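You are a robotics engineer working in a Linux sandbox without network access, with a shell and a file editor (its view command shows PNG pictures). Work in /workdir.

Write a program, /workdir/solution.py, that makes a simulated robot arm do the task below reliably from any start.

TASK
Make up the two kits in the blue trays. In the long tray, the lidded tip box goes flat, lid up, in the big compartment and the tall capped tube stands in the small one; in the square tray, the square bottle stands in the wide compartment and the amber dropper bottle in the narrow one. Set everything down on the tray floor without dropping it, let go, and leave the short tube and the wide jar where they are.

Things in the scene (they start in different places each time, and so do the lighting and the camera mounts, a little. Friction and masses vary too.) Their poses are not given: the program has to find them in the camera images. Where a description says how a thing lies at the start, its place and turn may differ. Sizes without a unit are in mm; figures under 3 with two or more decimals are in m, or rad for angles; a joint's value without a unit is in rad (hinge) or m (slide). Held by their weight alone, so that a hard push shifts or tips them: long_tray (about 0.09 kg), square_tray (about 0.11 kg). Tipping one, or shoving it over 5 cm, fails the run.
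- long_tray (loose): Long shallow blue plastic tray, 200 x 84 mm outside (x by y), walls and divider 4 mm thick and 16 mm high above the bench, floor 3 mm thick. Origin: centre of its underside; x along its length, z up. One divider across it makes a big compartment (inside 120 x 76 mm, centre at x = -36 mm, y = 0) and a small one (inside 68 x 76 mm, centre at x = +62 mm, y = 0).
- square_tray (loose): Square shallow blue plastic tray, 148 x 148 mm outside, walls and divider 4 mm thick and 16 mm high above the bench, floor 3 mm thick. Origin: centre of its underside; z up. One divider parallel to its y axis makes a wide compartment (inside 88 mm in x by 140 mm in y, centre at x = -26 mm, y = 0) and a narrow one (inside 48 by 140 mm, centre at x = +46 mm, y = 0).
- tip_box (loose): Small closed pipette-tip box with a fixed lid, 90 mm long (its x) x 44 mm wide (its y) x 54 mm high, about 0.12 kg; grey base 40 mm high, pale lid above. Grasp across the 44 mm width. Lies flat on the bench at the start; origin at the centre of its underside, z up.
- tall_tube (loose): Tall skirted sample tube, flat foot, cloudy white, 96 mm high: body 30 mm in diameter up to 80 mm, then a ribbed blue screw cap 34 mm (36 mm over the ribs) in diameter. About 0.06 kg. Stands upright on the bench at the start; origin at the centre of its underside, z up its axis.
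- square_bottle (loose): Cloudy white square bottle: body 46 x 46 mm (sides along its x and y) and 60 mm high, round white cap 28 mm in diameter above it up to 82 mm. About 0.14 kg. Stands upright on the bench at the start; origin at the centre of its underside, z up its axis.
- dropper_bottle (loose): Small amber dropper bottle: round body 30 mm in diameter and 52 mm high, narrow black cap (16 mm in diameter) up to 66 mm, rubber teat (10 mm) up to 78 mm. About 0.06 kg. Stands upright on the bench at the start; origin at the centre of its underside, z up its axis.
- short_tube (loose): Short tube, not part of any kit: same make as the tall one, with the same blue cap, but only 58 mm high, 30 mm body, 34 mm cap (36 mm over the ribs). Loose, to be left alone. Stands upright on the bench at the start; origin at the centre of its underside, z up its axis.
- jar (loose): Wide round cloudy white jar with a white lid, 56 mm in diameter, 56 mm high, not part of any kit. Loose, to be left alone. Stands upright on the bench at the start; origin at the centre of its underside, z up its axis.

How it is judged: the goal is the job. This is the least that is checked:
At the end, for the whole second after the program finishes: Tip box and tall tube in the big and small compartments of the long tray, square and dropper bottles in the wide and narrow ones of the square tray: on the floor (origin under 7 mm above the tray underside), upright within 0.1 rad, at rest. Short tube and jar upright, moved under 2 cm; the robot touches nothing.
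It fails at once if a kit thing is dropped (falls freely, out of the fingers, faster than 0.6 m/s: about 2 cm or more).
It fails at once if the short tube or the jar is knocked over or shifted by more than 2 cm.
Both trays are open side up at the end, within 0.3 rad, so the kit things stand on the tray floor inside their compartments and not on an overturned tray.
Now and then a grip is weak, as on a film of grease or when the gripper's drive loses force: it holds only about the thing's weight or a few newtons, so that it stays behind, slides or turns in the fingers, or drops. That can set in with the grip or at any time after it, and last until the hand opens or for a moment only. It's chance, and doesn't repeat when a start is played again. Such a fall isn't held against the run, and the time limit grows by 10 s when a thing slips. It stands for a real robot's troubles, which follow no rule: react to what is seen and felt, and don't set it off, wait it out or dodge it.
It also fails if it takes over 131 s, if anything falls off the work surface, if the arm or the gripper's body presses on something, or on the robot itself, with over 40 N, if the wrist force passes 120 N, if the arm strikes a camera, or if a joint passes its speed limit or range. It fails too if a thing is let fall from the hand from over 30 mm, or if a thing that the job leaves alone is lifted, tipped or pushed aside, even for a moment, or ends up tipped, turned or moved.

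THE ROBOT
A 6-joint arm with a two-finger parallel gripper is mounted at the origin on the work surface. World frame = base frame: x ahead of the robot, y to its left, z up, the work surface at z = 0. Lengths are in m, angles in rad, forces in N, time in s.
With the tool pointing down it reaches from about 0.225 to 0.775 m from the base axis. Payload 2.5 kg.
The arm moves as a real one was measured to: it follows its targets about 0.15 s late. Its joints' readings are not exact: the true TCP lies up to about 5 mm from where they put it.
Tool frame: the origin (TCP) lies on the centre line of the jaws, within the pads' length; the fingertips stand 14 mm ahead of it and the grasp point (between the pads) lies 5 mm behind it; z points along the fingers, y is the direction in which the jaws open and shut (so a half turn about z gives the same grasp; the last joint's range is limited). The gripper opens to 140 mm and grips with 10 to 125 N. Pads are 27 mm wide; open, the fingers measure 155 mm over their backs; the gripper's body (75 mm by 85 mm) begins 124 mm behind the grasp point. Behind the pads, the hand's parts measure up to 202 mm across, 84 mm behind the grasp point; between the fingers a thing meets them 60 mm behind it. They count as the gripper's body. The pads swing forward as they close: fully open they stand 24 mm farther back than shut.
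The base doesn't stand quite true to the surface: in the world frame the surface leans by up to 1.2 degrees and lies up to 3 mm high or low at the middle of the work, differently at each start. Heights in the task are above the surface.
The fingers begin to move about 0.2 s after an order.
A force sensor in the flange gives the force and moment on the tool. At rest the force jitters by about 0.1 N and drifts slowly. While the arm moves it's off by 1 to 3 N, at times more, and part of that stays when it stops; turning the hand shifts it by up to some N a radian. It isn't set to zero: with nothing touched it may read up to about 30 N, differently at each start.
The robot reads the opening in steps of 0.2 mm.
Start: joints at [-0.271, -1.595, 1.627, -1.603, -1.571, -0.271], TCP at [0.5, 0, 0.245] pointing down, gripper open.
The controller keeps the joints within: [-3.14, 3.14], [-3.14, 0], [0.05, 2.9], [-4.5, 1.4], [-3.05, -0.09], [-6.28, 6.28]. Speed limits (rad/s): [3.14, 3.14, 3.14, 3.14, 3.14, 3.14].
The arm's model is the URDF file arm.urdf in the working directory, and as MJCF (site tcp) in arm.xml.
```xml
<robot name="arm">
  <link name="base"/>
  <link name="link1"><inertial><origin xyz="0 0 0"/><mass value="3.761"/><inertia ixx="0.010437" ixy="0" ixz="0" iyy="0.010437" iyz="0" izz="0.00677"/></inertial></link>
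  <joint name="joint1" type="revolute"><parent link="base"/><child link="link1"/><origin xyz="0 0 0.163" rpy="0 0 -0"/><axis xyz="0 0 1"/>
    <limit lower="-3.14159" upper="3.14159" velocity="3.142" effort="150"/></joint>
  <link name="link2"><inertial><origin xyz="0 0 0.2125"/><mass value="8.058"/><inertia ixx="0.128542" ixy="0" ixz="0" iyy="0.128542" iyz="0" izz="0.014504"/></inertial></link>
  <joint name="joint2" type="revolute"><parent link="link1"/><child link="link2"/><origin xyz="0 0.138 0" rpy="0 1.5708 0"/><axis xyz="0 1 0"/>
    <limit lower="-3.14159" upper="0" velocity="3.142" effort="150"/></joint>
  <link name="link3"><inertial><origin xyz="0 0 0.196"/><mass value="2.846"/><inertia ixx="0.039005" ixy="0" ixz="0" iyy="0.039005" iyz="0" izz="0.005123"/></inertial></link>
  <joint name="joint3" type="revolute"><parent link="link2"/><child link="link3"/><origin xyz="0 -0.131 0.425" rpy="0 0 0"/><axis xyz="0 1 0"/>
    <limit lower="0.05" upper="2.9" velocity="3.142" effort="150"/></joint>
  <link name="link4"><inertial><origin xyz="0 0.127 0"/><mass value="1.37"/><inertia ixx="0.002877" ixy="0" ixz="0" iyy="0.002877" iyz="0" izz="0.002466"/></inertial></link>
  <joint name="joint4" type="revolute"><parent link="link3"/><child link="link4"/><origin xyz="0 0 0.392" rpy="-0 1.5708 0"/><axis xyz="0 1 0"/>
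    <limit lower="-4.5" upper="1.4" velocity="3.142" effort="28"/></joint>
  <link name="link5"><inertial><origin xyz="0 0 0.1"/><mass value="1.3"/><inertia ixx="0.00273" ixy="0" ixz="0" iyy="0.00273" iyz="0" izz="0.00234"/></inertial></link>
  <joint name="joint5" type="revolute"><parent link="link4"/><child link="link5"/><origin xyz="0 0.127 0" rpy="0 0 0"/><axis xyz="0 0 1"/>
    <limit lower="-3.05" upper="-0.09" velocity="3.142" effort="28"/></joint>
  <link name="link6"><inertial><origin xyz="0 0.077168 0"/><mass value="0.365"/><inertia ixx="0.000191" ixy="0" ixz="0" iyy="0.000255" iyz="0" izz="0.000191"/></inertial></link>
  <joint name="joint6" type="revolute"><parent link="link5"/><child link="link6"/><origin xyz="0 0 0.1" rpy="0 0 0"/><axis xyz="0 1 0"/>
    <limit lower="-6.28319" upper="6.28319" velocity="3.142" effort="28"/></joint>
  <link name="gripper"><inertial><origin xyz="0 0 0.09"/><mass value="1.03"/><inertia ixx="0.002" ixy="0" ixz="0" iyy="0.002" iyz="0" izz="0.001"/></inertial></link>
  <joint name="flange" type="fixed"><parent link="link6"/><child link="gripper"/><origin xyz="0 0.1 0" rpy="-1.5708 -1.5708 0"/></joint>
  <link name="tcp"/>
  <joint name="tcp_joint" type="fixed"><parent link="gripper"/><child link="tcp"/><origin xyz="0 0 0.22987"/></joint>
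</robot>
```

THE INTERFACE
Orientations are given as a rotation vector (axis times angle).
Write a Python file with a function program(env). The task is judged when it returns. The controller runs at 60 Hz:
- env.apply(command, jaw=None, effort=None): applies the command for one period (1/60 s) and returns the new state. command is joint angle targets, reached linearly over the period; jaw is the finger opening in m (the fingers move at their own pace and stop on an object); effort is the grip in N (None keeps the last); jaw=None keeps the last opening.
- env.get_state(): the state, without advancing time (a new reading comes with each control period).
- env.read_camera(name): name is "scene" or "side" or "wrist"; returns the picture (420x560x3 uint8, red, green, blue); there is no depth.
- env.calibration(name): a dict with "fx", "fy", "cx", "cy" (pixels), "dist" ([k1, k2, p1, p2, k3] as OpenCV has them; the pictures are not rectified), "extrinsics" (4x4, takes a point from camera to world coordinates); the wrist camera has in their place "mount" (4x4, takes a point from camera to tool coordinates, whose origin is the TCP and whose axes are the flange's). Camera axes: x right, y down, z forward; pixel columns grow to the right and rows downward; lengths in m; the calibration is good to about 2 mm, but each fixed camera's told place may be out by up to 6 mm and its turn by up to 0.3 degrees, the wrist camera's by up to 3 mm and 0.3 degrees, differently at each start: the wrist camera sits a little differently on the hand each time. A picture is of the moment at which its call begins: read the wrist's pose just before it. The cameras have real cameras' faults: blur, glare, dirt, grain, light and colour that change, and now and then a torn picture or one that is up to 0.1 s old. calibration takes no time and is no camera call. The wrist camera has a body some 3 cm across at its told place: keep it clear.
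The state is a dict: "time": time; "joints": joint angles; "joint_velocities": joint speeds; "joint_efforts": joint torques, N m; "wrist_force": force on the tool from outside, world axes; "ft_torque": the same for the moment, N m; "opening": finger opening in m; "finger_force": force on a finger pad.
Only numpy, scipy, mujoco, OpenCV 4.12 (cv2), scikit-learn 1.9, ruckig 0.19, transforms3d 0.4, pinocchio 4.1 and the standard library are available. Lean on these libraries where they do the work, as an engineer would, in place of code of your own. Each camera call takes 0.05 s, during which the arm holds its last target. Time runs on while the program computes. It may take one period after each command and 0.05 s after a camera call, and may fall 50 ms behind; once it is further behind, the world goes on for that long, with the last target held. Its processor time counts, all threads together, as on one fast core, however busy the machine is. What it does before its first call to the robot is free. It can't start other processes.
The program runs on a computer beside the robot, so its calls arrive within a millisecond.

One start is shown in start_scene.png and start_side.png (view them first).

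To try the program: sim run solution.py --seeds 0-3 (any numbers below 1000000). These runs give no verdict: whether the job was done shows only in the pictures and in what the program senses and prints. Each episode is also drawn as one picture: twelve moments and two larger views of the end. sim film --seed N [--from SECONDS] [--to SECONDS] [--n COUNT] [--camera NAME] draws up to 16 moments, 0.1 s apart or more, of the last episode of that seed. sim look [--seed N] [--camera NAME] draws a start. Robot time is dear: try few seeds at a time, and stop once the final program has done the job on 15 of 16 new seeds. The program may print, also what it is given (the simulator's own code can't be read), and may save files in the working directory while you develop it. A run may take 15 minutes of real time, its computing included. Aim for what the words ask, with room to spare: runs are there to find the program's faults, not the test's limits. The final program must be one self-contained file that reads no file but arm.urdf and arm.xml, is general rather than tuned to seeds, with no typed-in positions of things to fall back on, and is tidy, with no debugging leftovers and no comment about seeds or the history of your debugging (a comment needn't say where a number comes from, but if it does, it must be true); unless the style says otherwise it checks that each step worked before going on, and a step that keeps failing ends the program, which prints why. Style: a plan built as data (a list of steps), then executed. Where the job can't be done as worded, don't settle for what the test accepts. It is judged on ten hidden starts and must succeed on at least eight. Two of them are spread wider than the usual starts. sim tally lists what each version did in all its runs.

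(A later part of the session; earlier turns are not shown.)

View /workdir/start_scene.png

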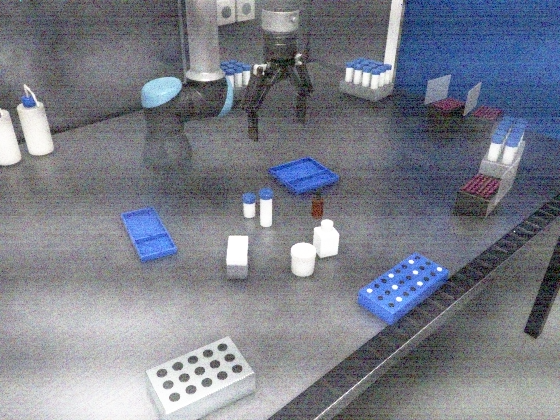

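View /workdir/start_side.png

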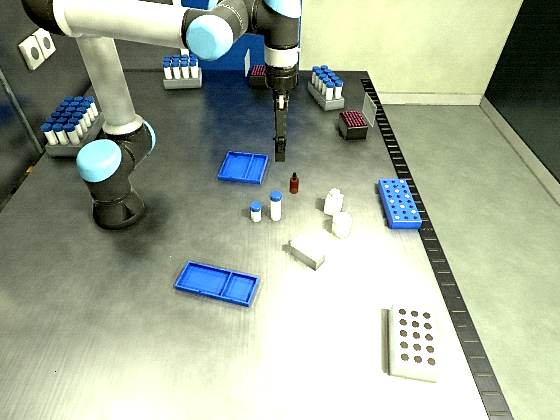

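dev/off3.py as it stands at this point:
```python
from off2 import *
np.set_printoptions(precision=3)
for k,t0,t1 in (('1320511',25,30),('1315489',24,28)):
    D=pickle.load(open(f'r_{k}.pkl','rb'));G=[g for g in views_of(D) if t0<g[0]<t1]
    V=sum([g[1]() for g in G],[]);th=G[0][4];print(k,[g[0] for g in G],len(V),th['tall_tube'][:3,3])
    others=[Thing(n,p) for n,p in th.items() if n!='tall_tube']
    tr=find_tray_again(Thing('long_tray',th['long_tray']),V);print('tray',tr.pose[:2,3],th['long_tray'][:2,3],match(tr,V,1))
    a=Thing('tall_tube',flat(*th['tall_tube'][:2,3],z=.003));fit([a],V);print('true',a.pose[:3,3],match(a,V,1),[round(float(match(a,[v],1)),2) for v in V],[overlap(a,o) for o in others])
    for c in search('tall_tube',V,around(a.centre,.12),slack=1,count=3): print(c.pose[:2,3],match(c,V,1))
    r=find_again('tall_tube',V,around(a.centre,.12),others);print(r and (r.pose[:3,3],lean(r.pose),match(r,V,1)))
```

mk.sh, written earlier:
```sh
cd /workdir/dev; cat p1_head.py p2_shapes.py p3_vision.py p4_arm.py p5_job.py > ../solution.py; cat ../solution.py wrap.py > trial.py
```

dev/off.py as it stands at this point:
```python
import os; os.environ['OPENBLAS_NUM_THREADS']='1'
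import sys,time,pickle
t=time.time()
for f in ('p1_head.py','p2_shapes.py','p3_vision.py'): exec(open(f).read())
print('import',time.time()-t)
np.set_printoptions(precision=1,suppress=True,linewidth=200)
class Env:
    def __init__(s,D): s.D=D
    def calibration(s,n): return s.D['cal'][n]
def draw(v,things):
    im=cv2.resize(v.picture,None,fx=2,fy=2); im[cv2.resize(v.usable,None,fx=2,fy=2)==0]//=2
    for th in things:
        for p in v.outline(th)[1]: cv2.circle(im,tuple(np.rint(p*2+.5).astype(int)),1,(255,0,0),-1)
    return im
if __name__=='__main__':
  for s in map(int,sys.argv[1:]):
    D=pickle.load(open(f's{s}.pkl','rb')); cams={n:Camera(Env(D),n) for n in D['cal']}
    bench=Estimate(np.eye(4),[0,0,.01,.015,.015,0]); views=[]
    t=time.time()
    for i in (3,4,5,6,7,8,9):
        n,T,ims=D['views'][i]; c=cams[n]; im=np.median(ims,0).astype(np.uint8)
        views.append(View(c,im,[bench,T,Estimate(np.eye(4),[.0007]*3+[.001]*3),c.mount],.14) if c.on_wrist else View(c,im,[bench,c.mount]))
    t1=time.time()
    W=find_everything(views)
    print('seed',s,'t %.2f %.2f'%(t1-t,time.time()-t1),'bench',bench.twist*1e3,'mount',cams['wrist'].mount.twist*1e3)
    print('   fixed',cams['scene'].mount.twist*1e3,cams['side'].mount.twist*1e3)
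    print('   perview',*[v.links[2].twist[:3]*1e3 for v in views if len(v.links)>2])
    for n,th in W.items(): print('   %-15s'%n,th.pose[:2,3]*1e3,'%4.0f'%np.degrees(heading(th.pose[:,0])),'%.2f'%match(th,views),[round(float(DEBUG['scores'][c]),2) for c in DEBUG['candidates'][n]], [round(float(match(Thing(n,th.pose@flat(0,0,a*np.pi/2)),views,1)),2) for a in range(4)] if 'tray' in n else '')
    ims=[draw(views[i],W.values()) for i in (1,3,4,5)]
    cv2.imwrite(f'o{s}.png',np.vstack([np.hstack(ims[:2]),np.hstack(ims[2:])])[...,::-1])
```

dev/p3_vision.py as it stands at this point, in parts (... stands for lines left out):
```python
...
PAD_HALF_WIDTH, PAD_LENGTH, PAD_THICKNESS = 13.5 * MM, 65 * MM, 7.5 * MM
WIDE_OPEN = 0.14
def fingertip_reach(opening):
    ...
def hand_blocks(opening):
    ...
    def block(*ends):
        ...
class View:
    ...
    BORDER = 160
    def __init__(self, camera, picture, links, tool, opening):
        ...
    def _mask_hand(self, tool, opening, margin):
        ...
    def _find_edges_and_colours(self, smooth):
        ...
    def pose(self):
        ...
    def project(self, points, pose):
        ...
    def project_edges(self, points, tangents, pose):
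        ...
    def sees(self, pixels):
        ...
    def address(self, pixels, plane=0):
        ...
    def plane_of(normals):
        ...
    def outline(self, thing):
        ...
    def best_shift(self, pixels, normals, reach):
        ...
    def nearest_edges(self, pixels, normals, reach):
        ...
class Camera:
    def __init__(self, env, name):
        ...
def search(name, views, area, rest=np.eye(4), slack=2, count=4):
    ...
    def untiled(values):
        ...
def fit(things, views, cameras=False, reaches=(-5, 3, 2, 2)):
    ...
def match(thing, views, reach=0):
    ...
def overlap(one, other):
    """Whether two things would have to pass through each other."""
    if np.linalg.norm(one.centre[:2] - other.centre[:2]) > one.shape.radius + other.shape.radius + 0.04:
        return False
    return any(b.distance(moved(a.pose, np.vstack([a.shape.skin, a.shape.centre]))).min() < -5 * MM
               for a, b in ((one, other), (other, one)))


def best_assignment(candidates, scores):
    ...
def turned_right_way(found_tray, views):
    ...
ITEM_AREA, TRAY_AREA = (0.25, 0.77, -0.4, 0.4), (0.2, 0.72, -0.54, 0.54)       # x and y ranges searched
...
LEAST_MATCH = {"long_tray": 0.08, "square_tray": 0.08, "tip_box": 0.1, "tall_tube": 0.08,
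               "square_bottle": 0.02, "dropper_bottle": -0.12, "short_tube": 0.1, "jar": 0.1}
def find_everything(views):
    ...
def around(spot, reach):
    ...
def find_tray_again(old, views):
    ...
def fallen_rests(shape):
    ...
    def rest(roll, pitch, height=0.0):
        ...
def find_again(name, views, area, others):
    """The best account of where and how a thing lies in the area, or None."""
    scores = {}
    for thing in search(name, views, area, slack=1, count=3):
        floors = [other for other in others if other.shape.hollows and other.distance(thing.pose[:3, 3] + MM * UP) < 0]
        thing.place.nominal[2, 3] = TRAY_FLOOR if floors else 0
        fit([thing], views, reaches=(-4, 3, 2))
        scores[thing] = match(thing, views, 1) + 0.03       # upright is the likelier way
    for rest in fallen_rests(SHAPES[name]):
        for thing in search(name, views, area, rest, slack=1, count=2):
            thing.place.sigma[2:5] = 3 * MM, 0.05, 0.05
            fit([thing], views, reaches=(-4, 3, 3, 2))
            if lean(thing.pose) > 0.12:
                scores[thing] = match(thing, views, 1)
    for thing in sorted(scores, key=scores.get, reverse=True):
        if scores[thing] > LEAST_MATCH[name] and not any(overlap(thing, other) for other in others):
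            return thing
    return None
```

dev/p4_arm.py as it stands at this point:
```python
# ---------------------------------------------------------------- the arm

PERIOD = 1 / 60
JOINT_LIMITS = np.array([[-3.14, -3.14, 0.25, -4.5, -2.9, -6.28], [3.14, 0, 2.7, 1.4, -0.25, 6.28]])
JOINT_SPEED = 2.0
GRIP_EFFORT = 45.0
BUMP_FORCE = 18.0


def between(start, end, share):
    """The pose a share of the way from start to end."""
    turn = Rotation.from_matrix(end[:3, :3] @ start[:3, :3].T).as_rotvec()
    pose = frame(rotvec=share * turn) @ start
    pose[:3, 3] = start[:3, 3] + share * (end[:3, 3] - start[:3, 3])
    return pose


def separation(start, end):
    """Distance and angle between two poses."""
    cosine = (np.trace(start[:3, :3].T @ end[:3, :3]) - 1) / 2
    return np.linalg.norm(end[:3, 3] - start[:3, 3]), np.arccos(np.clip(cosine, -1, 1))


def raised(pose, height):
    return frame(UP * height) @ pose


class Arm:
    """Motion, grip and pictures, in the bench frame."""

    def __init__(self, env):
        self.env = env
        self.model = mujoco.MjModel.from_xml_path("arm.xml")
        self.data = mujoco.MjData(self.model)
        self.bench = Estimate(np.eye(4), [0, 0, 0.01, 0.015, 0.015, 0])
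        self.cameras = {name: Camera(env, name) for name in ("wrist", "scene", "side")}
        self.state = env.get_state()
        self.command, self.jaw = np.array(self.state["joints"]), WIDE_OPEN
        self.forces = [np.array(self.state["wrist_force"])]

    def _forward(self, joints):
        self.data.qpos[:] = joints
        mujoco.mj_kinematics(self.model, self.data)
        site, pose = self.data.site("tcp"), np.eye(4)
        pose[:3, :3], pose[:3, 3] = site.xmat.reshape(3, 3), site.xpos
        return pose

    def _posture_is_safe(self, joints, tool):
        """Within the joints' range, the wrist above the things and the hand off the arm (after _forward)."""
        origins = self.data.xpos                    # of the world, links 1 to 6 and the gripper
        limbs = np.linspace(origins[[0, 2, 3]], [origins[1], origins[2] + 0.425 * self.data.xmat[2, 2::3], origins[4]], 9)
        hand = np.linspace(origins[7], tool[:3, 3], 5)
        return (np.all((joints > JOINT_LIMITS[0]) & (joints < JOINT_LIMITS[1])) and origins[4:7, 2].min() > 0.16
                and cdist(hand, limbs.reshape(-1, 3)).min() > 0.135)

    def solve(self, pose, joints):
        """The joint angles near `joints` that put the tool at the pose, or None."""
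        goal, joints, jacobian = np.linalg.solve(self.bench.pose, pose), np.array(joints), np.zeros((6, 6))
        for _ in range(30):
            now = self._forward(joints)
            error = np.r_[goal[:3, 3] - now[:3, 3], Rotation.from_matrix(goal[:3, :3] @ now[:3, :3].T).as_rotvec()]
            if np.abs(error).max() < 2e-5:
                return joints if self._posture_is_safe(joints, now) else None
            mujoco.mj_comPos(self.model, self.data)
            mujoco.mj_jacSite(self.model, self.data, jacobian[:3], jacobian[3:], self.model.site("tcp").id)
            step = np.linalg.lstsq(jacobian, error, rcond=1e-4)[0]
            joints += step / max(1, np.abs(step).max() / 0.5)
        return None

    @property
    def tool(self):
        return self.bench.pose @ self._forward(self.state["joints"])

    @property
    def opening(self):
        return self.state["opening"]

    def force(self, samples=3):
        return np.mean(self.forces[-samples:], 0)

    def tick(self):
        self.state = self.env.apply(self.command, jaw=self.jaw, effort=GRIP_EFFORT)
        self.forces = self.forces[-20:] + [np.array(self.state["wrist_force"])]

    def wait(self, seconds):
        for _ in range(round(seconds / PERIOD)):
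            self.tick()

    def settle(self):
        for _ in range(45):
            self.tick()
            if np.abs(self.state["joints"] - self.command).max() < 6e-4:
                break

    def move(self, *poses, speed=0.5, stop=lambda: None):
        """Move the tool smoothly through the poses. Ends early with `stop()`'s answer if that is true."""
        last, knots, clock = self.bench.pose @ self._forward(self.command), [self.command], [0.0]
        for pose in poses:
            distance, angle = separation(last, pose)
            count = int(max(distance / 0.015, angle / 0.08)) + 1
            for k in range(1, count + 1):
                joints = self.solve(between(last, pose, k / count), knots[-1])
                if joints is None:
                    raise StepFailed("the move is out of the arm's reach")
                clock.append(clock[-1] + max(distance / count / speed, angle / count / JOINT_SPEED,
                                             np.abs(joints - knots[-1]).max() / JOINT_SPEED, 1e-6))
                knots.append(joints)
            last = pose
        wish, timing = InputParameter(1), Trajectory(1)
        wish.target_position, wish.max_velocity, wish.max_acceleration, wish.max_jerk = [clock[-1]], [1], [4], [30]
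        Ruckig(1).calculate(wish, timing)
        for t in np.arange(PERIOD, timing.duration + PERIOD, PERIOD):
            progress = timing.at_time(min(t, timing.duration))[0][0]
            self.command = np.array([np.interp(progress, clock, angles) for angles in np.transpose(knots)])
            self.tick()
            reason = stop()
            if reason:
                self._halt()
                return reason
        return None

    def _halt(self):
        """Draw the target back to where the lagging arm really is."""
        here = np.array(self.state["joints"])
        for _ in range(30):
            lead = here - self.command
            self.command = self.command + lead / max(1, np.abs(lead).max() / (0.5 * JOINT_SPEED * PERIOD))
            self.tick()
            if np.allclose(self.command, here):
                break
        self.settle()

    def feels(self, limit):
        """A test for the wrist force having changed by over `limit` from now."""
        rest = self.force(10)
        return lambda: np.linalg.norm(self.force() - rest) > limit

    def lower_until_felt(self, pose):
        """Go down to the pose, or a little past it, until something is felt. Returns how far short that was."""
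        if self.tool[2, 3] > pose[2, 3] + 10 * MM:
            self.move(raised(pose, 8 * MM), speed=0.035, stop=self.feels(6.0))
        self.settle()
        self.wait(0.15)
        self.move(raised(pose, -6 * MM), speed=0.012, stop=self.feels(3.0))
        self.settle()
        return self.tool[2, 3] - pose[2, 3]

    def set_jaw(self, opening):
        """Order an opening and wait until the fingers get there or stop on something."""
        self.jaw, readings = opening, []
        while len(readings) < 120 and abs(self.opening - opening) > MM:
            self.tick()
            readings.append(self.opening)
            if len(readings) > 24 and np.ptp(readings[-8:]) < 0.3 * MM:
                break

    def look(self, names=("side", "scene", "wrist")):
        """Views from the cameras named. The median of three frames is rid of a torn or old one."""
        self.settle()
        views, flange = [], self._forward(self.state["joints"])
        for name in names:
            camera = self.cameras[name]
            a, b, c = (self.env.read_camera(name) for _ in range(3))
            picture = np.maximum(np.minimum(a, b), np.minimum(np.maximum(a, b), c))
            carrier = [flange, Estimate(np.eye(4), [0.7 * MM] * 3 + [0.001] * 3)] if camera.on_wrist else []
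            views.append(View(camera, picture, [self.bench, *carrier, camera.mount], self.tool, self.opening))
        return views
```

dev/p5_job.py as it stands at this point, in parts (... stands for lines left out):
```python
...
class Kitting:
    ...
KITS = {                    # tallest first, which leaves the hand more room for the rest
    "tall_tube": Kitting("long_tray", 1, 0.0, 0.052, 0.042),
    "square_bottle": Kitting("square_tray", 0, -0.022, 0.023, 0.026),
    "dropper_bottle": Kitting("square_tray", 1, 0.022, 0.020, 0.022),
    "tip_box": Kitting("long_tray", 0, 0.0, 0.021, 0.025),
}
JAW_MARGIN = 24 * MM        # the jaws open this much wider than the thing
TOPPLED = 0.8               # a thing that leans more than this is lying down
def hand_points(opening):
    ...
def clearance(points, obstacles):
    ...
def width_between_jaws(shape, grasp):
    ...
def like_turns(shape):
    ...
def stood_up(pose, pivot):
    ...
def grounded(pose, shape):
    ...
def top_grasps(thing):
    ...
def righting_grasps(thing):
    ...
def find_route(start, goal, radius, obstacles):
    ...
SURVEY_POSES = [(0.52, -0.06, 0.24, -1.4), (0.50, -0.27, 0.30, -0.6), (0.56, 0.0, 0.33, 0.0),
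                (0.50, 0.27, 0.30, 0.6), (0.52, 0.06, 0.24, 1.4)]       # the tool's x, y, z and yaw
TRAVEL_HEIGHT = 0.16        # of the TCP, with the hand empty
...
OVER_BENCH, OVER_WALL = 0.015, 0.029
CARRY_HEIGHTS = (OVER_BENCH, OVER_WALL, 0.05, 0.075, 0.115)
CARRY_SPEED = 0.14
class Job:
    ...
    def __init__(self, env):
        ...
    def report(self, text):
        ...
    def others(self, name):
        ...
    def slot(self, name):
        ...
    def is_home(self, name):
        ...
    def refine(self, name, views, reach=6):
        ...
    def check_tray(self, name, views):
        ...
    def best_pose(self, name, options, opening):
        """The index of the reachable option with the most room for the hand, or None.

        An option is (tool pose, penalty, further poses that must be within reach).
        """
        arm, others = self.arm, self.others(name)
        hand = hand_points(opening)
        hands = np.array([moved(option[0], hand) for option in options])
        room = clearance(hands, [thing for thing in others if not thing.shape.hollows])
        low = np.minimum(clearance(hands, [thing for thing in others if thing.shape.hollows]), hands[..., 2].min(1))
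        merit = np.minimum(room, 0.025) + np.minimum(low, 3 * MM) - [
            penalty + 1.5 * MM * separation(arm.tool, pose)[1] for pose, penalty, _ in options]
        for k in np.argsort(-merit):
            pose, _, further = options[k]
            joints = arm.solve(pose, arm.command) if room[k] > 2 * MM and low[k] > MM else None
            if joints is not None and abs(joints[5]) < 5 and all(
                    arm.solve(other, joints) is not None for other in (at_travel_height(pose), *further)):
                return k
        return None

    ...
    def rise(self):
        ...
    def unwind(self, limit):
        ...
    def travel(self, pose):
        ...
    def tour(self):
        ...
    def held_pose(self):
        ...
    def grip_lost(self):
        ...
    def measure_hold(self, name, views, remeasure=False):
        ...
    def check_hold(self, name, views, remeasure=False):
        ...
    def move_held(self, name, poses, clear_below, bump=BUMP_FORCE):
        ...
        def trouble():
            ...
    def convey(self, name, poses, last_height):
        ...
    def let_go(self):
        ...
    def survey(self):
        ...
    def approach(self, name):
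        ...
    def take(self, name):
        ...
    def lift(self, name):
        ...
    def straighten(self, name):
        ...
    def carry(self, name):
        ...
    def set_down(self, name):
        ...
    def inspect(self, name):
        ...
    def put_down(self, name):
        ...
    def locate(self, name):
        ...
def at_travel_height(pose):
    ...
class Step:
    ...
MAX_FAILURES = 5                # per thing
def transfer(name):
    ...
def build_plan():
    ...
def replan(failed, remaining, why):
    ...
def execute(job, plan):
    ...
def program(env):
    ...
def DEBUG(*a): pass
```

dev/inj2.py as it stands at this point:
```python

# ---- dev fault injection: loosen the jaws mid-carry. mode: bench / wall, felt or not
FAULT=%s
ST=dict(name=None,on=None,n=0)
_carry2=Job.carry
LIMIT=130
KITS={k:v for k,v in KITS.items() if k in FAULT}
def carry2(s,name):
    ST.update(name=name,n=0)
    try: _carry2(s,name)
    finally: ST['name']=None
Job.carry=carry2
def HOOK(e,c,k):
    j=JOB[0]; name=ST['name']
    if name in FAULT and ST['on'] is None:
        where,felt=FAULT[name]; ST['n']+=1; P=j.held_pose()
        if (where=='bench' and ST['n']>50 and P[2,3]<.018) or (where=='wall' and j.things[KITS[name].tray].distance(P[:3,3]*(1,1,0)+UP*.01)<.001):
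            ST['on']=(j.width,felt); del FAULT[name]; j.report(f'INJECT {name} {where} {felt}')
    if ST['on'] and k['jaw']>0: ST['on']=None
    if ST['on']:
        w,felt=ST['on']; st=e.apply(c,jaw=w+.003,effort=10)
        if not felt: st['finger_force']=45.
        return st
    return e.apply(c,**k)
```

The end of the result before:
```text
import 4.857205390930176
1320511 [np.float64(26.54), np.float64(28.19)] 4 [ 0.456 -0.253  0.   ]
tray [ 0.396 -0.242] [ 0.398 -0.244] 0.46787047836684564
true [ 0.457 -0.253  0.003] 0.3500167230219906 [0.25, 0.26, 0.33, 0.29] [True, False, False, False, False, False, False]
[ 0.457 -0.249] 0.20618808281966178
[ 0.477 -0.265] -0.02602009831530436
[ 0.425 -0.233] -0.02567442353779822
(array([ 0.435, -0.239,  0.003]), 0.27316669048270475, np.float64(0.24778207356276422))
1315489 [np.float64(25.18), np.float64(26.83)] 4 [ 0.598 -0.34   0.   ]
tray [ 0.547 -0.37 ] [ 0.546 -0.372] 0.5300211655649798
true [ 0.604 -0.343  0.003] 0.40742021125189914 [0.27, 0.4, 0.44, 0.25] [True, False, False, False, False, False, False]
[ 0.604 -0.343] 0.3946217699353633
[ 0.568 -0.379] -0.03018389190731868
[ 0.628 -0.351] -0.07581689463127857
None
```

```bash
cd /workdir/dev; python - <<'E'
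s=open('p3_vision.py').read()
s=s.replace('''    """Whether two things would have to pass through each other."""''','''    """Whether two things would have to share room; a tray counts as filled to the brim."""''')
s=s.replace('''    for rest in fallen_rests(SHAPES[name]):''','''    least = LEAST_MATCH[name] + 0.1                         # among so many guesses, more is asked
    for rest in fallen_rests(SHAPES[name]):''')
s=s.replace('''        if scores[thing] > LEAST_MATCH[name] and not any(overlap(thing, other) for other in others):
            return thing
''','''        clashes = (thing.distance(moved(other.pose, other.shape.points)).min() < -7 * MM if other.shape.hollows
                   else overlap(thing, other) for other in others)
        if scores[thing] > least and not any(clashes):
            return thing
''')
s=s.replace("match(thing, views, 1) + 0.03       # upright","match(thing, views, 1) + 0.05       # upright")
open('p3_vision.py','w').write(s)
s=open('p4_arm.py').read()
a=s.index('    def _posture_is_safe');b=s.index('        goal, joints, jacobian')
s=s[:a]+'''    def _posture_is_safe(self, joints, spare):
        """Whether the joints are in range, the wrist is above the things and the hand is off the arm."""
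        tool, origins = self._forward(joints), self.data.xpos       # of the world, the links and the gripper
        elbow = origins[2] + 0.425 * self.data.xmat[2, 2::3]
        limbs = np.linspace(origins[[0, 2, 3]], [origins[1], elbow, origins[4]], 9).reshape(-1, 3)
        return (np.all((joints > JOINT_LIMITS[0] + 5 * spare) & (joints < JOINT_LIMITS[1] - 5 * spare))
                and origins[4:7, 2].min() > 0.14 + spare
                and cdist(np.linspace(origins[7], tool[:3, 3], 5), limbs).min() > 0.125 + spare)

    def solve(self, pose, joints, spare=0.0):
        """Safe joint angles near `joints` that put the tool at the pose, or None. `spare` is extra room."""
'''+s[b:]
s=s.replace("self._posture_is_safe(joints, now)","self._posture_is_safe(joints, spare)")
s=s.replace("[-3.14, -3.14, 0.25, -4.5, -2.9, -6.28], [3.14, 0, 2.7, 1.4, -0.25, 6.28]","[-3.1, -3.1, 0.15, -4.4, -2.95, -6.2], [3.1, -0.05, 2.8, 1.3, -0.2, 6.2]")
open('p4_arm.py','w').write(s)
s=open('p5_job.py').read()
s=s.replace("arm.solve(pose, arm.command) if","arm.solve(pose, arm.command, 0.02) if").replace("arm.solve(other, joints) is","arm.solve(other, joints, 0.01) is")
open('p5_job.py','w').write(s)
E
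python off3.py
sh mk.sh; (cat trial.py; sed "s/=%s/=['tall_tube','tip_box']/" inj.py) > trial2.py;  (cat trial.py; sed "s/=%s/={'tall_tube':('wall',True),'square_bottle':('bench',False),'tip_box':('wall',True)}/;s/P\[:3,3\]\*(1,1,0)+UP\*.01)<.001/P[:3,3]*(1,1,0)+UP*.01)<.03/" inj2.py) > trial3.py; cd ..; sim run dev/trial2.py --seeds 11; sim run dev/trial3.py --seeds 13-14
```

```text
import 4.94406533241272
1320511 [np.float64(26.54), np.float64(28.19)] 4 [ 0.456 -0.253  0.   ]
tray [ 0.396 -0.242] [ 0.398 -0.244] 0.46787047836684564
true [ 0.457 -0.253  0.003] 0.3500167230219906 [0.25, 0.26, 0.33, 0.29] [True, False, False, False, False, False, False]
[ 0.457 -0.249] 0.20618808281966178
[ 0.477 -0.265] -0.02602009831530436
[ 0.425 -0.233] -0.02567442353779822
(array([ 0.457, -0.253,  0.003]), 0.0, np.float64(0.35124209606445894))
1315489 [np.float64(25.18), np.float64(26.83)] 4 [ 0.598 -0.34   0.   ]
tray [ 0.547 -0.37 ] [ 0.546 -0.372] 0.5300211655649798
true [ 0.604 -0.343  0.003] 0.40742021125189914 [0.27, 0.4, 0.44, 0.25] [True, False, False, False, False, False, False]
[ 0.604 -0.343] 0.3946217699353633
[ 0.568 -0.379] -0.03018389190731868
[ 0.628 -0.351] -0.07581689463127857
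(array([ 0.604, -0.343,  0.003]), 0.0, np.float64(0.40700662533491455))
seed 11: ran (82.11 s, 4.72 s of it while the program computed)
  peaks (forces smoothed over 0.04 s; joint_speed as a share of its limit): {'wrist_N': 97.66, 'joint_speed': 0.63}
  printed:
          touch -1.0
      19.3 s  carry tall_tube failed: INJECTED topple
          again 0.46 [0.4, 0.34, 0.34, 0.38] z 0.0163
      22.9 s  found tall_tube at [0.526 0.14 ], leaning 1.58 rad
          touch 5.3
      33.8 s  tall_tube sits 7 mm and 0.01 rad off in the fingers
          refine long_tray True 0.33 moved 6.1
          touch 0.6
          refine long_tray True 0.39 moved 4.9
      45.9 s  tall_tube stands in its compartment
          touch 2.0
      57.8 s  carry tip_box failed: INJECTED topple
          again 0.52 [0.53, 0.32, 0.36, 0.44] z 0.027
      61.8 s  found tip_box at [0.47  0.102], leaning 0.00 rad
          touch 1.5
      79.0 s  tip_box stands in its compartment
      80.4 s  tall_tube stands in its compartment
      80.4 s  both kits are made up
    id; 1319518; tal 0.33/0.34/1; tal 0.29/0.34/4; tal 0.26/0.30/7; tal 0.30/0.30/1; tal 0.39/0.39/1; tal 0.35/0.39/1; tip 0.35/0.36/1; tip 0.32/0.33/1; tip 0.26/0.26/1; tip 0.22/0.22/1
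seed 11 drawn, picture: /workdir/pics/film_32_11.png
1 run
seed 13: stopped at 101.40 s: the program stopped with an error, or used up its computing time (101.4 s, 7.08 s of it while the program computed)
  peaks (forces smoothed over 0.04 s; joint_speed as a share of its limit): {'wrist_N': 20.01, 'joint_speed': 0.63}
  printed:
    Traceback (most recent call last):
      File "/workdir/dev/trial3.py", line 1372, in program
        pickle.dump(dict(log=np.array(R.log),cal={n:env.calibration(n) for n in('wrist','scene','side')},looks=[(n,p,v.pose,T,o,t,{a:b.pose for a,b in th.items()},g) for n,p,v,T,o,t,th,g in LOOKS]),open(f'/workdir/dev/r_{k}.pkl','wb'))
        ~~~~~~~~~~~^^^^^^^^^^^^^^^^^^^^^^^^^^^^^^^^^^^^^^^^^^^^^^^^^^^^^^^^^^^^^^^^^^^^^^^^^^^^^^^^^^^^^^^^^^^^^^^^^^^^^^^^^^^^^^^^^^^^^^^^^^^^^^^^^^^^^^^^^^^^^^^^^^^^^^^^^^^^^^^^^^^^^^^^^^^^^^^^^^^^^^^^^^^^^^^^^^^^^^^^^^^^^^^^^^^^^^^^
    OSError: [Errno 27] File too large
      21.2 s  INJECT tall_tube wall True
      21.7 s  tall_tube: the grip went weak with no clear bench below
      21.8 s  carry tall_tube failed: it is not seen between the fingers
          touch -5.8
          again 0.42 [0.38, 0.2, 0.34, 0.39] z 0.0268
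      29.5 s  found tall_tube at [ 0.443 -0.282], leaning 1.39 rad
      40.1 s  tall_tube sits 2 mm and 0.00 rad off in the fingers
          refine long_tray True 0.42 moved 9.4
          touch 1.4
      48.3 s  tall_tube stands in its compartment
      55.1 s  INJECT square_bottle bench False
      58.2 s  square_bottle sits 30 mm and 0.00 rad off in the fingers
      58.2 s  carry square_bottle failed: it slid down in the fingers
          touch -5.8
          again 0.25 [0.27, 0.17, 0.19, 0.16] z 0.041
      64.3 s  found square_bottle at [0.408 0.306], leaning 0.00 rad
          refine square_tray True 0.32 moved 3.6
          touch 0.9
      78.2 s  square_bottle stands in its compartment
      88.8 s  INJECT tip_box wall True
      89.3 s  tip_box: the grip went weak with no clear bench below
      89.4 s  tip_box sits 10 mm and 0.21 rad off in the fingers
      90.9 s  tip_box sits 22 mm and 0.03 rad off in the fingers
      90.9 s  set_down tip_box failed: it slid down in the fingers
          touch -5.9
          again 0.33 [0.42, 0.15, 0.14, 0.31] z 0.03
      97.5 s  found tip_box at [ 0.371 -0.239], leaning 0.00 rad
      99.6 s  tip_box stands in its compartment
     101.0 s  tall_tube stands in its compartment
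     101.0 s  both kits are made up
    id; 1320511; tal 0.25/0.25/1; tal 0.25/0.25/1; tal -0.19/-0.08/5; tal -0.16/-0.09/6; tal 0.25/0.29/3; tal 0.27/0.31/2; tal 0.29/0.32/2; tal 0.33/0.33/0; tal 0.31/0.31/0; squ 0.17/0.17/0; squ -0.02/0.12/30; squ 0.11/0.11/1; squ 0.17/0.17/0; squ 0.19/0.19/1; squ 0.07/0.07/1; tip 0.31/0.31/0; tip 0.35/0.35/1; tip 0.06/0.17/10; tip 0.07/0.26/22; tip 0.26/0.26/0
seed 14: ran (84.34 s, 6.64 s of it while the program computed)
  peaks (forces smoothed over 0.04 s; joint_speed as a share of its limit): {'wrist_N': 8.56, 'joint_speed': 0.63}
  printed:
      19.8 s  INJECT tall_tube wall True
      20.5 s  tall_tube: the grip went weak with no clear bench below
      20.5 s  tall_tube sits 12 mm and 0.03 rad off in the fingers
      22.0 s  tall_tube sits 19 mm and 0.16 rad off in the fingers
      22.7 s  set_down tall_tube failed: the grip went weak
          touch -5.8
          again 0.46 [0.3, 0.38, 0.45, 0.38] z 0.051
      29.8 s  found tall_tube at [ 0.594 -0.333], leaning 0.00 rad
      31.6 s  tall_tube stands in its compartment
      38.7 s  INJECT square_bottle bench False
      40.1 s  square_bottle sits 32 mm and 0.00 rad off in the fingers
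      40.1 s  carry square_bottle failed: it slid down in the fingers
          touch -5.8
          again 0.31 [0.26, 0.25, 0.21, 0.27] z 0.041
      45.9 s  found square_bottle at [0.568 0.215], leaning 0.00 rad
          touch 0.2
          refine square_tray True 0.40 moved 3.7
      59.7 s  square_bottle stands in its compartment
      70.6 s  INJECT tip_box wall True
      71.2 s  tip_box: the grip went weak with no clear bench below
      71.2 s  tip_box sits 7 mm and 0.01 rad off in the fingers
      72.8 s  tip_box sits 25 mm and 0.01 rad off in the fingers
      72.8 s  set_down tip_box failed: it slid down in the fingers
          touch -5.8
          again 0.36 [0.4, 0.25, 0.21, 0.28] z 0.03
      79.0 s  found tip_box at [ 0.515 -0.386], leaning 0.00 rad
      81.2 s  tip_box stands in its compartment
      82.5 s  tall_tube stands in its compartment
      82.5 s  both kits are made up
    id; 1315489; tal 0.36/0.37/0; tal 0.28/0.28/1; tal 0.05/0.26/12; tal -0.01/0.12/19; tal 0.13/0.18/3; squ 0.26/0.27/1; squ -0.05/0.27/32; squ 0.27/0.27/0; squ 0.28/0.29/1; squ 0.27/0.30/1; squ 0.25/0.26/1; tip 0.28/0.29/0; tip 0.29/0.28/0; tip 0.19/0.25/7; tip -0.06/0.23/25; tip 0.23/0.23/0
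seed 13 drawn, picture: /workdir/pics/film_34_13.png
seed 14 drawn, picture: /workdir/pics/film_34_14.png
2 run
```

```bash
cd /workdir/dev; wc -l p*_*.py ../solution.py; python - <<'E'
import pickle,numpy as np
L=pickle.load(open('r_1319518.pkl','rb'))['log'];f=np.linalg.norm(L[:,3:6]-L[0,3:6],axis=1)
print(sorted({round(t,1) for t in L[f>25,0]}))
E
cat ../solution.py | sed -n '/the steps/,$p' | head -420
```

```text
    90 p1_head.py
   167 p2_shapes.py
   376 p3_vision.py
   170 p4_arm.py
   523 p5_job.py
  1326 ../solution.py
  2652 total
[np.float64(56.9), np.float64(57.0), np.float64(57.1), np.float64(57.2), np.float64(57.3), np.float64(57.4), np.float64(57.5), np.float64(57.6), np.float64(57.7), np.float64(57.8), np.float64(57.9), np.float64(58.0), np.float64(58.1)]
frame (the world frame, corrected so that the bench is z = 0). build_plan() lists the steps
of the job, execute() runs them and splices in recovery steps when one fails.
"""
import itertools
from collections import Counter
from dataclasses import dataclass

import cv2
import mujoco
import numpy as np
from ruckig import InputParameter, Ruckig, Trajectory
from scipy import ndimage, sparse
from scipy.sparse.csgraph import dijkstra
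from scipy.spatial.distance import cdist
from scipy.spatial.transform import Rotation

cv2.setNumThreads(1)
MM = 0.001
UP = np.array([0.0, 0.0, 1.0])


class StepFailed(Exception):
    """A step's check did not pass."""


class Blocked(StepFailed):
    """The thing cannot be taken now, but perhaps once others have gone."""


# ---------------------------------------------------------------- geometry

def frame(xyz=(0, 0, 0), rotvec=(0, 0, 0)):
    pose = np.eye(4)
    pose[:3, :3] = cv2.Rodrigues(np.array(rotvec, float))[0]
    pose[:3, 3] = xyz
    return pose


def flat(x, y, yaw=0.0, z=0.0):
    return frame((x, y, z), (0, 0, yaw))


def pointing_down(x, y, z, yaw):
    return flat(x, y, yaw, z) @ frame(rotvec=(np.pi, 0, 0))


def moved(pose, points):
    return points @ pose[:3, :3].T + pose[:3, 3]


def unit(vectors):
    return vectors / (np.linalg.norm(vectors, axis=-1, keepdims=True) + 1e-12)


def heading(vector):
    return float(np.arctan2(vector[1], vector[0]))


def lean(pose):
    """Angle between a pose's z axis and the vertical."""
    return float(np.arccos(np.clip(pose[2, 2], -1, 1)))


class Estimate:
    """A pose with a small correction that the picture fit may adjust, within `sigma` per axis."""

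    def __init__(self, nominal, sigma):
        self.nominal, self.sigma, self.twist = nominal, np.array(sigma, float), np.zeros(6)

    @property
    def pose(self):
        return self.nominal @ frame(self.twist[:3], self.twist[3:])


def chained(links):
    """The pose at the end of a chain of poses and Estimates, and where each Estimate sits."""
    pose, joints = np.eye(4), []
    for link in links:
        if isinstance(link, Estimate):
            pose = pose @ link.pose
            joints.append((link, pose))
        else:
            pose = pose @ link
    return pose, joints


# ---------------------------------------------------------------- shapes

ORIENTATIONS = 8                                    # picture planes 0..7 hold edges by direction,
PLAIN, BLUE, AMBER = range(ORIENTATIONS, ORIENTATIONS + 3)      # the next three hold colours


@dataclass
class Part:
    """An upright box or, with no width, a cylinder of diameter `length`. Sizes in mm."""
    length: float
    width: float | None
    bottom: float
    top: float
    colour: int = PLAIN
    x: float = 0.0

    def __post_init__(self):
        self.round = self.width is None
        self.half = np.array([self.length, self.width or self.length, self.top - self.bottom]) * MM / 2
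        self.centre = np.array([self.x, 0, (self.top + self.bottom) / 2]) * MM

    def distance(self, points):
        """Signed distance from the part's surface."""
        d = np.abs(points - self.centre)
        if self.round:
            d = np.stack([np.hypot(d[..., 0], d[..., 1]), d[..., 2]], -1) - self.half[1:]
        else:
            d = d - self.half
        return np.linalg.norm(np.maximum(d, 0), axis=-1) + np.minimum(d.max(-1), 0)

    def edges(self, spacing):
        """Rows of (point, tangent, normal of one face, normal of the other, is smooth)."""
        if self.round:
            angles = np.arange(32) * np.pi / 16
            corners = np.c_[np.cos(angles), np.sin(angles), 0 * angles] * self.half
        else:
            corners = np.array([[1, 1, 0], [-1, 1, 0], [-1, -1, 0], [1, -1, 0]]) * self.half
        sides = np.roll(corners, -1, 0) - corners
        normals, rise, rows = unit(np.cross(sides, UP)), UP * self.half, []
        for i, corner in enumerate(corners + self.centre):
            for start, span, other, smooth in ((corner + rise, sides[i], UP, 0),
                                               (corner - rise, sides[i], -UP, 0),
                                               (corner - rise, 2 * rise, normals[i - 1], self.round)):
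                count = max(1, round(np.linalg.norm(span) / spacing))
                rows += [np.r_[start + span * (k + 0.5) / count, unit(span), normals[i], other, smooth]
                         for k in range(count)]
        return np.array(rows)


class Shape:
    """A rigid thing made of parts, less hollows, and how its outline looks from every side."""
    DIRECTIONS = unit(np.array([[np.sqrt(1 - z * z) * np.cos(2.39996 * i),
                                 np.sqrt(1 - z * z) * np.sin(2.39996 * i), z]
                                for i, z in enumerate(np.linspace(-0.998, 0.998, 500))]))
    EDGE_SAMPLES, COLOUR_SAMPLES = 44, 12

    def __init__(self, parts, period, hollows=()):
        """`period` is the turn about z after which it looks the same (0 if it is round)."""
        self.parts, self.period, self.hollows = parts, period, hollows
        self.half = np.max([part.half[:2] for part in parts], 0)
        self.radius = self.half[0] if period == 0 else float(np.hypot(*self.half))
        self.height = max(part.top for part in parts) * MM
        self.centre = UP * self.height / 2
        spacing = (6 if hollows else 3) * MM
        rows = [part.edges(spacing) for part in parts]
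        for hollow in hollows:
            inner = hollow.edges(spacing)
            inner[:, 6:12] *= -1
            rim = inner[:, 11] < -0.5
            inner[rim, 2], inner[rim, 11] = self.height, 1
            rows.append(inner[inner[:, 5] < 0.5])
        rows = np.vstack(rows)
        self.points, self.tangents = rows[:, :3], rows[:, 3:6]
        self.faces, self.smooth = rows[:, 6:12].reshape(-1, 2, 3), rows[:, 12] > 0
        self._sample_skin()
        looks = [self._look_from(direction) for direction in self.DIRECTIONS]
        self.unhidden, self.coarse_edges, self.coarse_skin = map(np.array, zip(*looks))

    def distance(self, points):
        d = np.min([part.distance(points) for part in self.parts], 0)
        for hollow in self.hollows:
            d = np.maximum(d, -hollow.distance(points))
        return d

    def _sample_skin(self):
        step = (6 if self.hollows else 3) * MM
        axes = [np.arange(-h - step / 2, h + step, step) for h in (*self.half, self.height / 2)]
        grid = np.stack(np.meshgrid(*axes), -1).reshape(-1, 3) + self.centre
        d = np.array([part.distance(grid) for part in self.parts])
        near = np.flatnonzero((d.min(0) > 0) & (d.min(0) <= step))
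        near = np.random.default_rng(0).permutation(near)[:250]
        slope = np.stack([np.min([part.distance(grid[near] + 1e-5 * e) for part in self.parts], 0)
                          for e in np.eye(3)], -1) - d.min(0)[near, None]
        self.skin_normals = unit(slope)
        self.skin = grid[near] - self.skin_normals * d.min(0)[near, None]
        self.skin_colours = np.array([part.colour for part in self.parts])[d.argmin(0)[near]]

    def _facing(self, sight):
        front = np.einsum("nfk,nk->nf", self.faces, sight) > 0
        return np.where(self.smooth, front[:, 0] != front[:, 1], front.any(1))

    def _look_from(self, direction):
        def clear(points):
            rays = points[:, None] + direction * np.array([2, 5, 9, 14, 21, 30, 42])[:, None] * MM
            return self.distance(rays).min(1) > -0.7 * MM

        def spread(weights, count):
            return np.searchsorted(np.cumsum(weights), (np.arange(count) + 0.5) / count * weights.sum())

        unhidden = clear(self.points)
        shown = unhidden & self._facing(np.broadcast_to(direction, self.points.shape))
        length = np.linalg.norm(np.cross(self.tangents, direction), axis=1)
        area = np.maximum(self.skin_normals @ direction - 0.2, 1e-6) * clear(self.skin)
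        area *= np.where(self.skin_colours == PLAIN, 1, 3)
        return unhidden, spread(shown * length, self.EDGE_SAMPLES), spread(area, self.COLOUR_SAMPLES)

    def nearest_direction(self, eye):
        return np.argmax((eye - self.centre) @ self.DIRECTIONS.T, -1)

    def outline(self, eye):
        """Indices of the edge points seen from `eye`, given in the shape's own frame."""
        sight = unit(eye - self.points)
        end_on = np.abs(np.sum(sight * self.tangents, 1)) > 0.97
        return np.flatnonzero(self._facing(sight) & self.unhidden[self.nearest_direction(eye)] & ~end_on)


TRAY_FLOOR = 3 * MM


def tray(length, width, period, compartments):
    hollows = [Part(size, width - 8, TRAY_FLOOR / MM, 60, x=x) for size, x in compartments]
    return Shape([Part(length, width, 0, 16, BLUE)], period, hollows)


SHAPES = {
    "long_tray": tray(200, 84, 2 * np.pi, [(120, -36), (68, 62)]),
    "square_tray": tray(148, 148, 2 * np.pi, [(88, -26), (48, 46)]),
    "tip_box": Shape([Part(90, 44, 0, 40), Part(90, 44, 40, 54)], np.pi),
    "tall_tube": Shape([Part(30, None, 0, 80), Part(35, None, 80, 96, BLUE)], 0),
    "square_bottle": Shape([Part(46, 46, 0, 60), Part(28, None, 60, 82)], np.pi / 2),
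    "dropper_bottle": Shape([Part(30, None, 0, 52, AMBER), Part(16, None, 52, 66),
                             Part(10, None, 66, 78)], 0),
    "short_tube": Shape([Part(30, None, 0, 42), Part(35, None, 42, 58, BLUE)], 0),
    "jar": Shape([Part(55, None, 0, 56)], 0),
}


class Thing:
    """A shape at an estimated pose: `place` is adjusted by the fit, `rest` says how it lies."""

    def __init__(self, name, place, rest=np.eye(4), sigma=None):
        self.name, self.shape, self.rest = name, SHAPES[name], rest
        spins = self.shape.period == 0 and lean(rest) < 0.01
        self.place = Estimate(place, sigma or [0.02, 0.02, 0, 0, 0, 0 if spins else 0.3])

    @property
    def pose(self):
        return self.place.pose @ self.rest

    @property
    def centre(self):
        return moved(self.pose, self.shape.centre)

    def distance(self, points):
        return self.shape.distance(moved(np.linalg.inv(self.pose), points))


# ---------------------------------------------------------------- the hand's size

PAD_HALF_WIDTH, PAD_LENGTH, PAD_THICKNESS = 13.5 * MM, 65 * MM, 7.5 * MM
WIDE_OPEN = 0.14


def fingertip_reach(opening):
    """How far the fingertips stand ahead of the TCP; the pads swing back as they open."""
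    swing = max(opening / 2 - 5 * MM, 0)
    return 14 * MM - 0.1 + np.sqrt(0.1 ** 2 - swing ** 2)


def hand_blocks(opening):
    """The hand as convex blocks in the tool frame, each given by its eight corners."""
    def block(*ends):
        return np.array([[x, y, z] for half, ys, z in ends for x in (-half, half) for y in ys])

    tip, pad = fingertip_reach(opening), opening / 2
    heel, blocks = tip - PAD_LENGTH, []
    for side in (-1, 1):
        finger = side * np.array([pad, pad + PAD_THICKNESS])
        knuckle = side * np.array([pad, pad + 32 * MM])
        blocks += [block((PAD_HALF_WIDTH, finger, tip), (PAD_HALF_WIDTH, finger, heel)),
                   block((PAD_HALF_WIDTH, side * np.array([pad, pad + 14 * MM]), heel + 14 * MM),
                         (19 * MM, knuckle, heel - 12 * MM)),
                   block((19 * MM, knuckle, heel - 12 * MM), (19 * MM, side * np.array([0.005, 0.07]), -0.15))]
    return blocks + [block((0.018, (-0.043, 0.043), -0.13), (0.038, (-0.043, 0.043), -0.16))]


# ---------------------------------------------------------------- pictures

class View:
    """One rectified picture, with the chain of poses that leads to its camera."""
    BORDER = 160

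    def __init__(self, camera, picture, links, tool, opening):
        self.links, self.matrix, self.weight = links, camera.matrix, camera.weight
        picture = cv2.remap(picture, *camera.rectification, cv2.INTER_LINEAR, borderMode=cv2.BORDER_REPLICATE)
        self.usable = np.zeros(picture.shape[:2], np.uint8)
        self.usable[4:-4, 4:-4] = 1
        self._mask_hand(tool, opening, 9 if camera.on_wrist else 1)
        self.picture = picture
        smooth = cv2.GaussianBlur(picture.astype(np.float32), (0, 0), 0.8)
        tones = cv2.transform(smooth, np.array([[0.33, 0.34, 0.33], [-0.5, -0.25, 0.75]]))
        self.slope = np.dstack([cv2.Sobel(tones, cv2.CV_32F, *d, scale=0.125) for d in ((1, 0), (0, 1))])
        self._find_edges_and_colours(smooth)

    def _mask_hand(self, tool, opening, margin):
        hand = np.zeros_like(self.usable)
        for corners in hand_blocks(opening):
            pixels = self.project(moved(tool, corners), self.pose)
            cv2.fillConvexPoly(hand, cv2.convexHull(np.clip(pixels, -2000, 2000).astype(np.int32)), 1)
        self.usable[cv2.dilate(hand, np.ones((margin, margin), np.uint8)) > 0] = 0

    def _find_edges_and_colours(self, smooth):
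        """Fill `planes`: evidence for (above 0) or against each edge direction and each colour."""
        power = self.slope[..., :2] ** 2 + self.slope[..., 2:] ** 2
        hue_leads = power[..., 1] > power[..., 0]
        dx = np.where(hue_leads, self.slope[..., 1], self.slope[..., 0])
        dy = np.where(hue_leads, self.slope[..., 3], self.slope[..., 2])
        size, angle = cv2.cartToPolar(dx, dy)
        grain = cv2.medianBlur(np.minimum(size[::4, ::4] * 16, 255).astype(np.uint8), 15)
        self.grain = 1.0 + cv2.resize(grain, size.shape[::-1]).astype(np.float32) * (2.0 / 16)
        ridge = cv2.Canny((dx * 16).astype(np.int16), (dy * 16).astype(np.int16), 12, 12, L2gradient=True)
        rows, cols = np.nonzero(ridge)
        strength = 1 / (1 + (self.grain[rows, cols] / size[rows, cols]) ** 2)
        planes = []
        for k in range(ORIENTATIONS):
            plane = np.zeros(size.shape, np.uint8)
            plane[rows, cols] = 100 * strength * np.cos(angle[rows, cols] - k * np.pi / ORIENTATIONS) ** 12
            planes.append(cv2.GaussianBlur(cv2.dilate(plane, np.ones((3, 3), np.uint8)), (3, 3), 0))
        sample = smooth[::8, ::8].reshape(-1, 3) + 8
        tint = np.median(sample / sample[:, 1:2], 0)
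        red, green, blue = cv2.split(cv2.transform(smooth, np.diag(1 / tint)))
        bluish = np.clip(((blue - (red + green) / 2) / (blue + 20) - 0.08) * 700, 0, 100).astype(np.uint8)
        amber = np.clip(((red - green) / (red + 20) - 0.04) * 900, 0, 100).astype(np.uint8)
        planes += [60 - np.minimum(np.maximum(bluish, amber), 60), bluish, amber]
        neutral = np.array([25] * ORIENTATIONS + [50, 50, 50], np.int8)[:, None, None]
        pad = (self.BORDER, self.BORDER)
        self.planes = np.pad((np.array(planes).view(np.int8) - neutral) * self.usable.view(np.int8),
                             ((0, 0), pad, pad))

    @property
    def pose(self):
        return chained(self.links)[0]

    def project(self, points, pose):
        local = (points - pose[:3, 3]) @ pose[:3, :3]
        return local[..., :2] / np.maximum(local[..., 2:], 0.01) * self.matrix.diagonal()[:2] + self.matrix[:2, 2]

    def project_edges(self, points, tangents, pose):
        """Pixels of edge points, and the edges' unit normals in the picture."""
        pixels = self.project(points, pose)
        along = unit(self.project(points + MM * tangents, pose) - pixels)
        return pixels, np.stack([-along[..., 1], along[..., 0]], -1)

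    def sees(self, pixels):
        height, width = self.usable.shape
        cols, rows = np.moveaxis(np.rint(np.clip(pixels, 0, (width - 1, height - 1))).astype(int), -1, 0)
        return self.usable[rows, cols] > 0

    def address(self, pixels, plane=0):
        """Index into the flattened planes; differences of addresses shift a template."""
        _, height, width = self.planes.shape
        at = np.rint(pixels).astype(np.int32) + self.BORDER
        return (plane * height + at[..., 1]) * width + at[..., 0]

    @staticmethod
    def plane_of(normals):
        angle = np.arctan2(normals[..., 1], normals[..., 0])
        return np.rint(angle * ORIENTATIONS / np.pi).astype(np.int32) % ORIENTATIONS

    def outline(self, thing):
        """The thing's visible edge points: in space, in the picture, and their normals there."""
        pose, camera = thing.pose, self.pose
        shown = thing.shape.outline(moved(np.linalg.inv(pose), camera[:3, 3]))
        points = moved(pose, thing.shape.points[shown])
        pixels, normals = self.project_edges(points, thing.shape.tangents[shown] @ pose[:3, :3].T, camera)
        seen = self.sees(pixels)
        return points[seen], pixels[seen], normals[seen], seen.mean()

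    def best_shift(self, pixels, normals, reach):
        """The shift of a whole outline, in pixels, that lays it best on the picture's edges."""
        shifts = np.mgrid[-reach:reach + 1, -reach:reach + 1].reshape(2, -1).T
        steps = self.address(shifts) - self.address(np.zeros(2))
        scores = self.planes.take(self.address(pixels, self.plane_of(normals)) + steps[:, None]).mean(1) / 75
        best = np.argmax(scores - 0.1 * np.sum(shifts ** 2, 1) / max(reach, 1) ** 2)
        return shifts[best], scores[best]

    def nearest_edges(self, pixels, normals, reach):
        """For each point, the distance along its normal to an edge, and the trust in it."""
        steps = np.arange(-reach - 1, reach + 1.1, 0.5)
        at = (pixels[:, None] + steps[:, None] * normals[:, None]).astype(np.float32)
        slope = cv2.remap(self.slope, at, None, cv2.INTER_LINEAR)
        size = np.linalg.norm(slope[..., :2] * normals[:, None, :1] + slope[..., 2:] * normals[:, None, 1:], axis=2)
        left, mid, right = size[:, :-4], size[:, 2:-2], size[:, 4:]
        merit = (mid >= size[:, 1:-3]) * (mid > size[:, 3:-1]) * np.sqrt(mid) * np.exp(-(steps[2:-2] / reach) ** 2)
        best = np.arange(len(pixels)), merit.argmax(1)
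        offset = 0.5 * (left[best] - right[best]) / np.minimum(left[best] - 2 * mid[best] + right[best], -1e-6)
        grain = self.grain[pixels[:, 1].astype(int), pixels[:, 0].astype(int)]
        trust = (merit[best] > 0) * mid[best] ** 2 / (mid[best] ** 2 + 2 * grain ** 2)
        return steps[2:-2][best[1]] + np.clip(offset, -0.5, 0.5), trust


class Camera:
    def __init__(self, env, name):
        told = env.calibration(name)
        self.name, self.on_wrist = name, "mount" in told
        self.weight = 1.0 if self.on_wrist else 0.7
        self.matrix = np.array([[told["fx"], 0, told["cx"]], [0, told["fy"], told["cy"]], [0, 0, 1]])
        self.rectification = cv2.initUndistortRectifyMap(
            self.matrix, np.array(told["dist"]), None, self.matrix, (560, 420), cv2.CV_16SC2)
        shift = (2 if self.on_wrist else 5) * MM
        self.mount = Estimate(np.array(told["mount" if self.on_wrist else "extrinsics"]), [shift] * 3 + [0.004] * 3)


# ---------------------------------------------------------------- finding things

def search(name, views, area, rest=np.eye(4), slack=2, count=4):
    """The best few places for a thing lying as `rest` in area = (x0, x1, y0, y1).

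    The area is cut into tiles so small that the outline only shifts across each. `slack` lets
    every view disagree with the others by that many cells, which covers the calibration's error.
    """
    shape, side = SHAPES[name], 10
    cell = (6 if shape.hollows else 4) * MM
    period = shape.period if lean(rest) < 0.01 else 2 * np.pi
```

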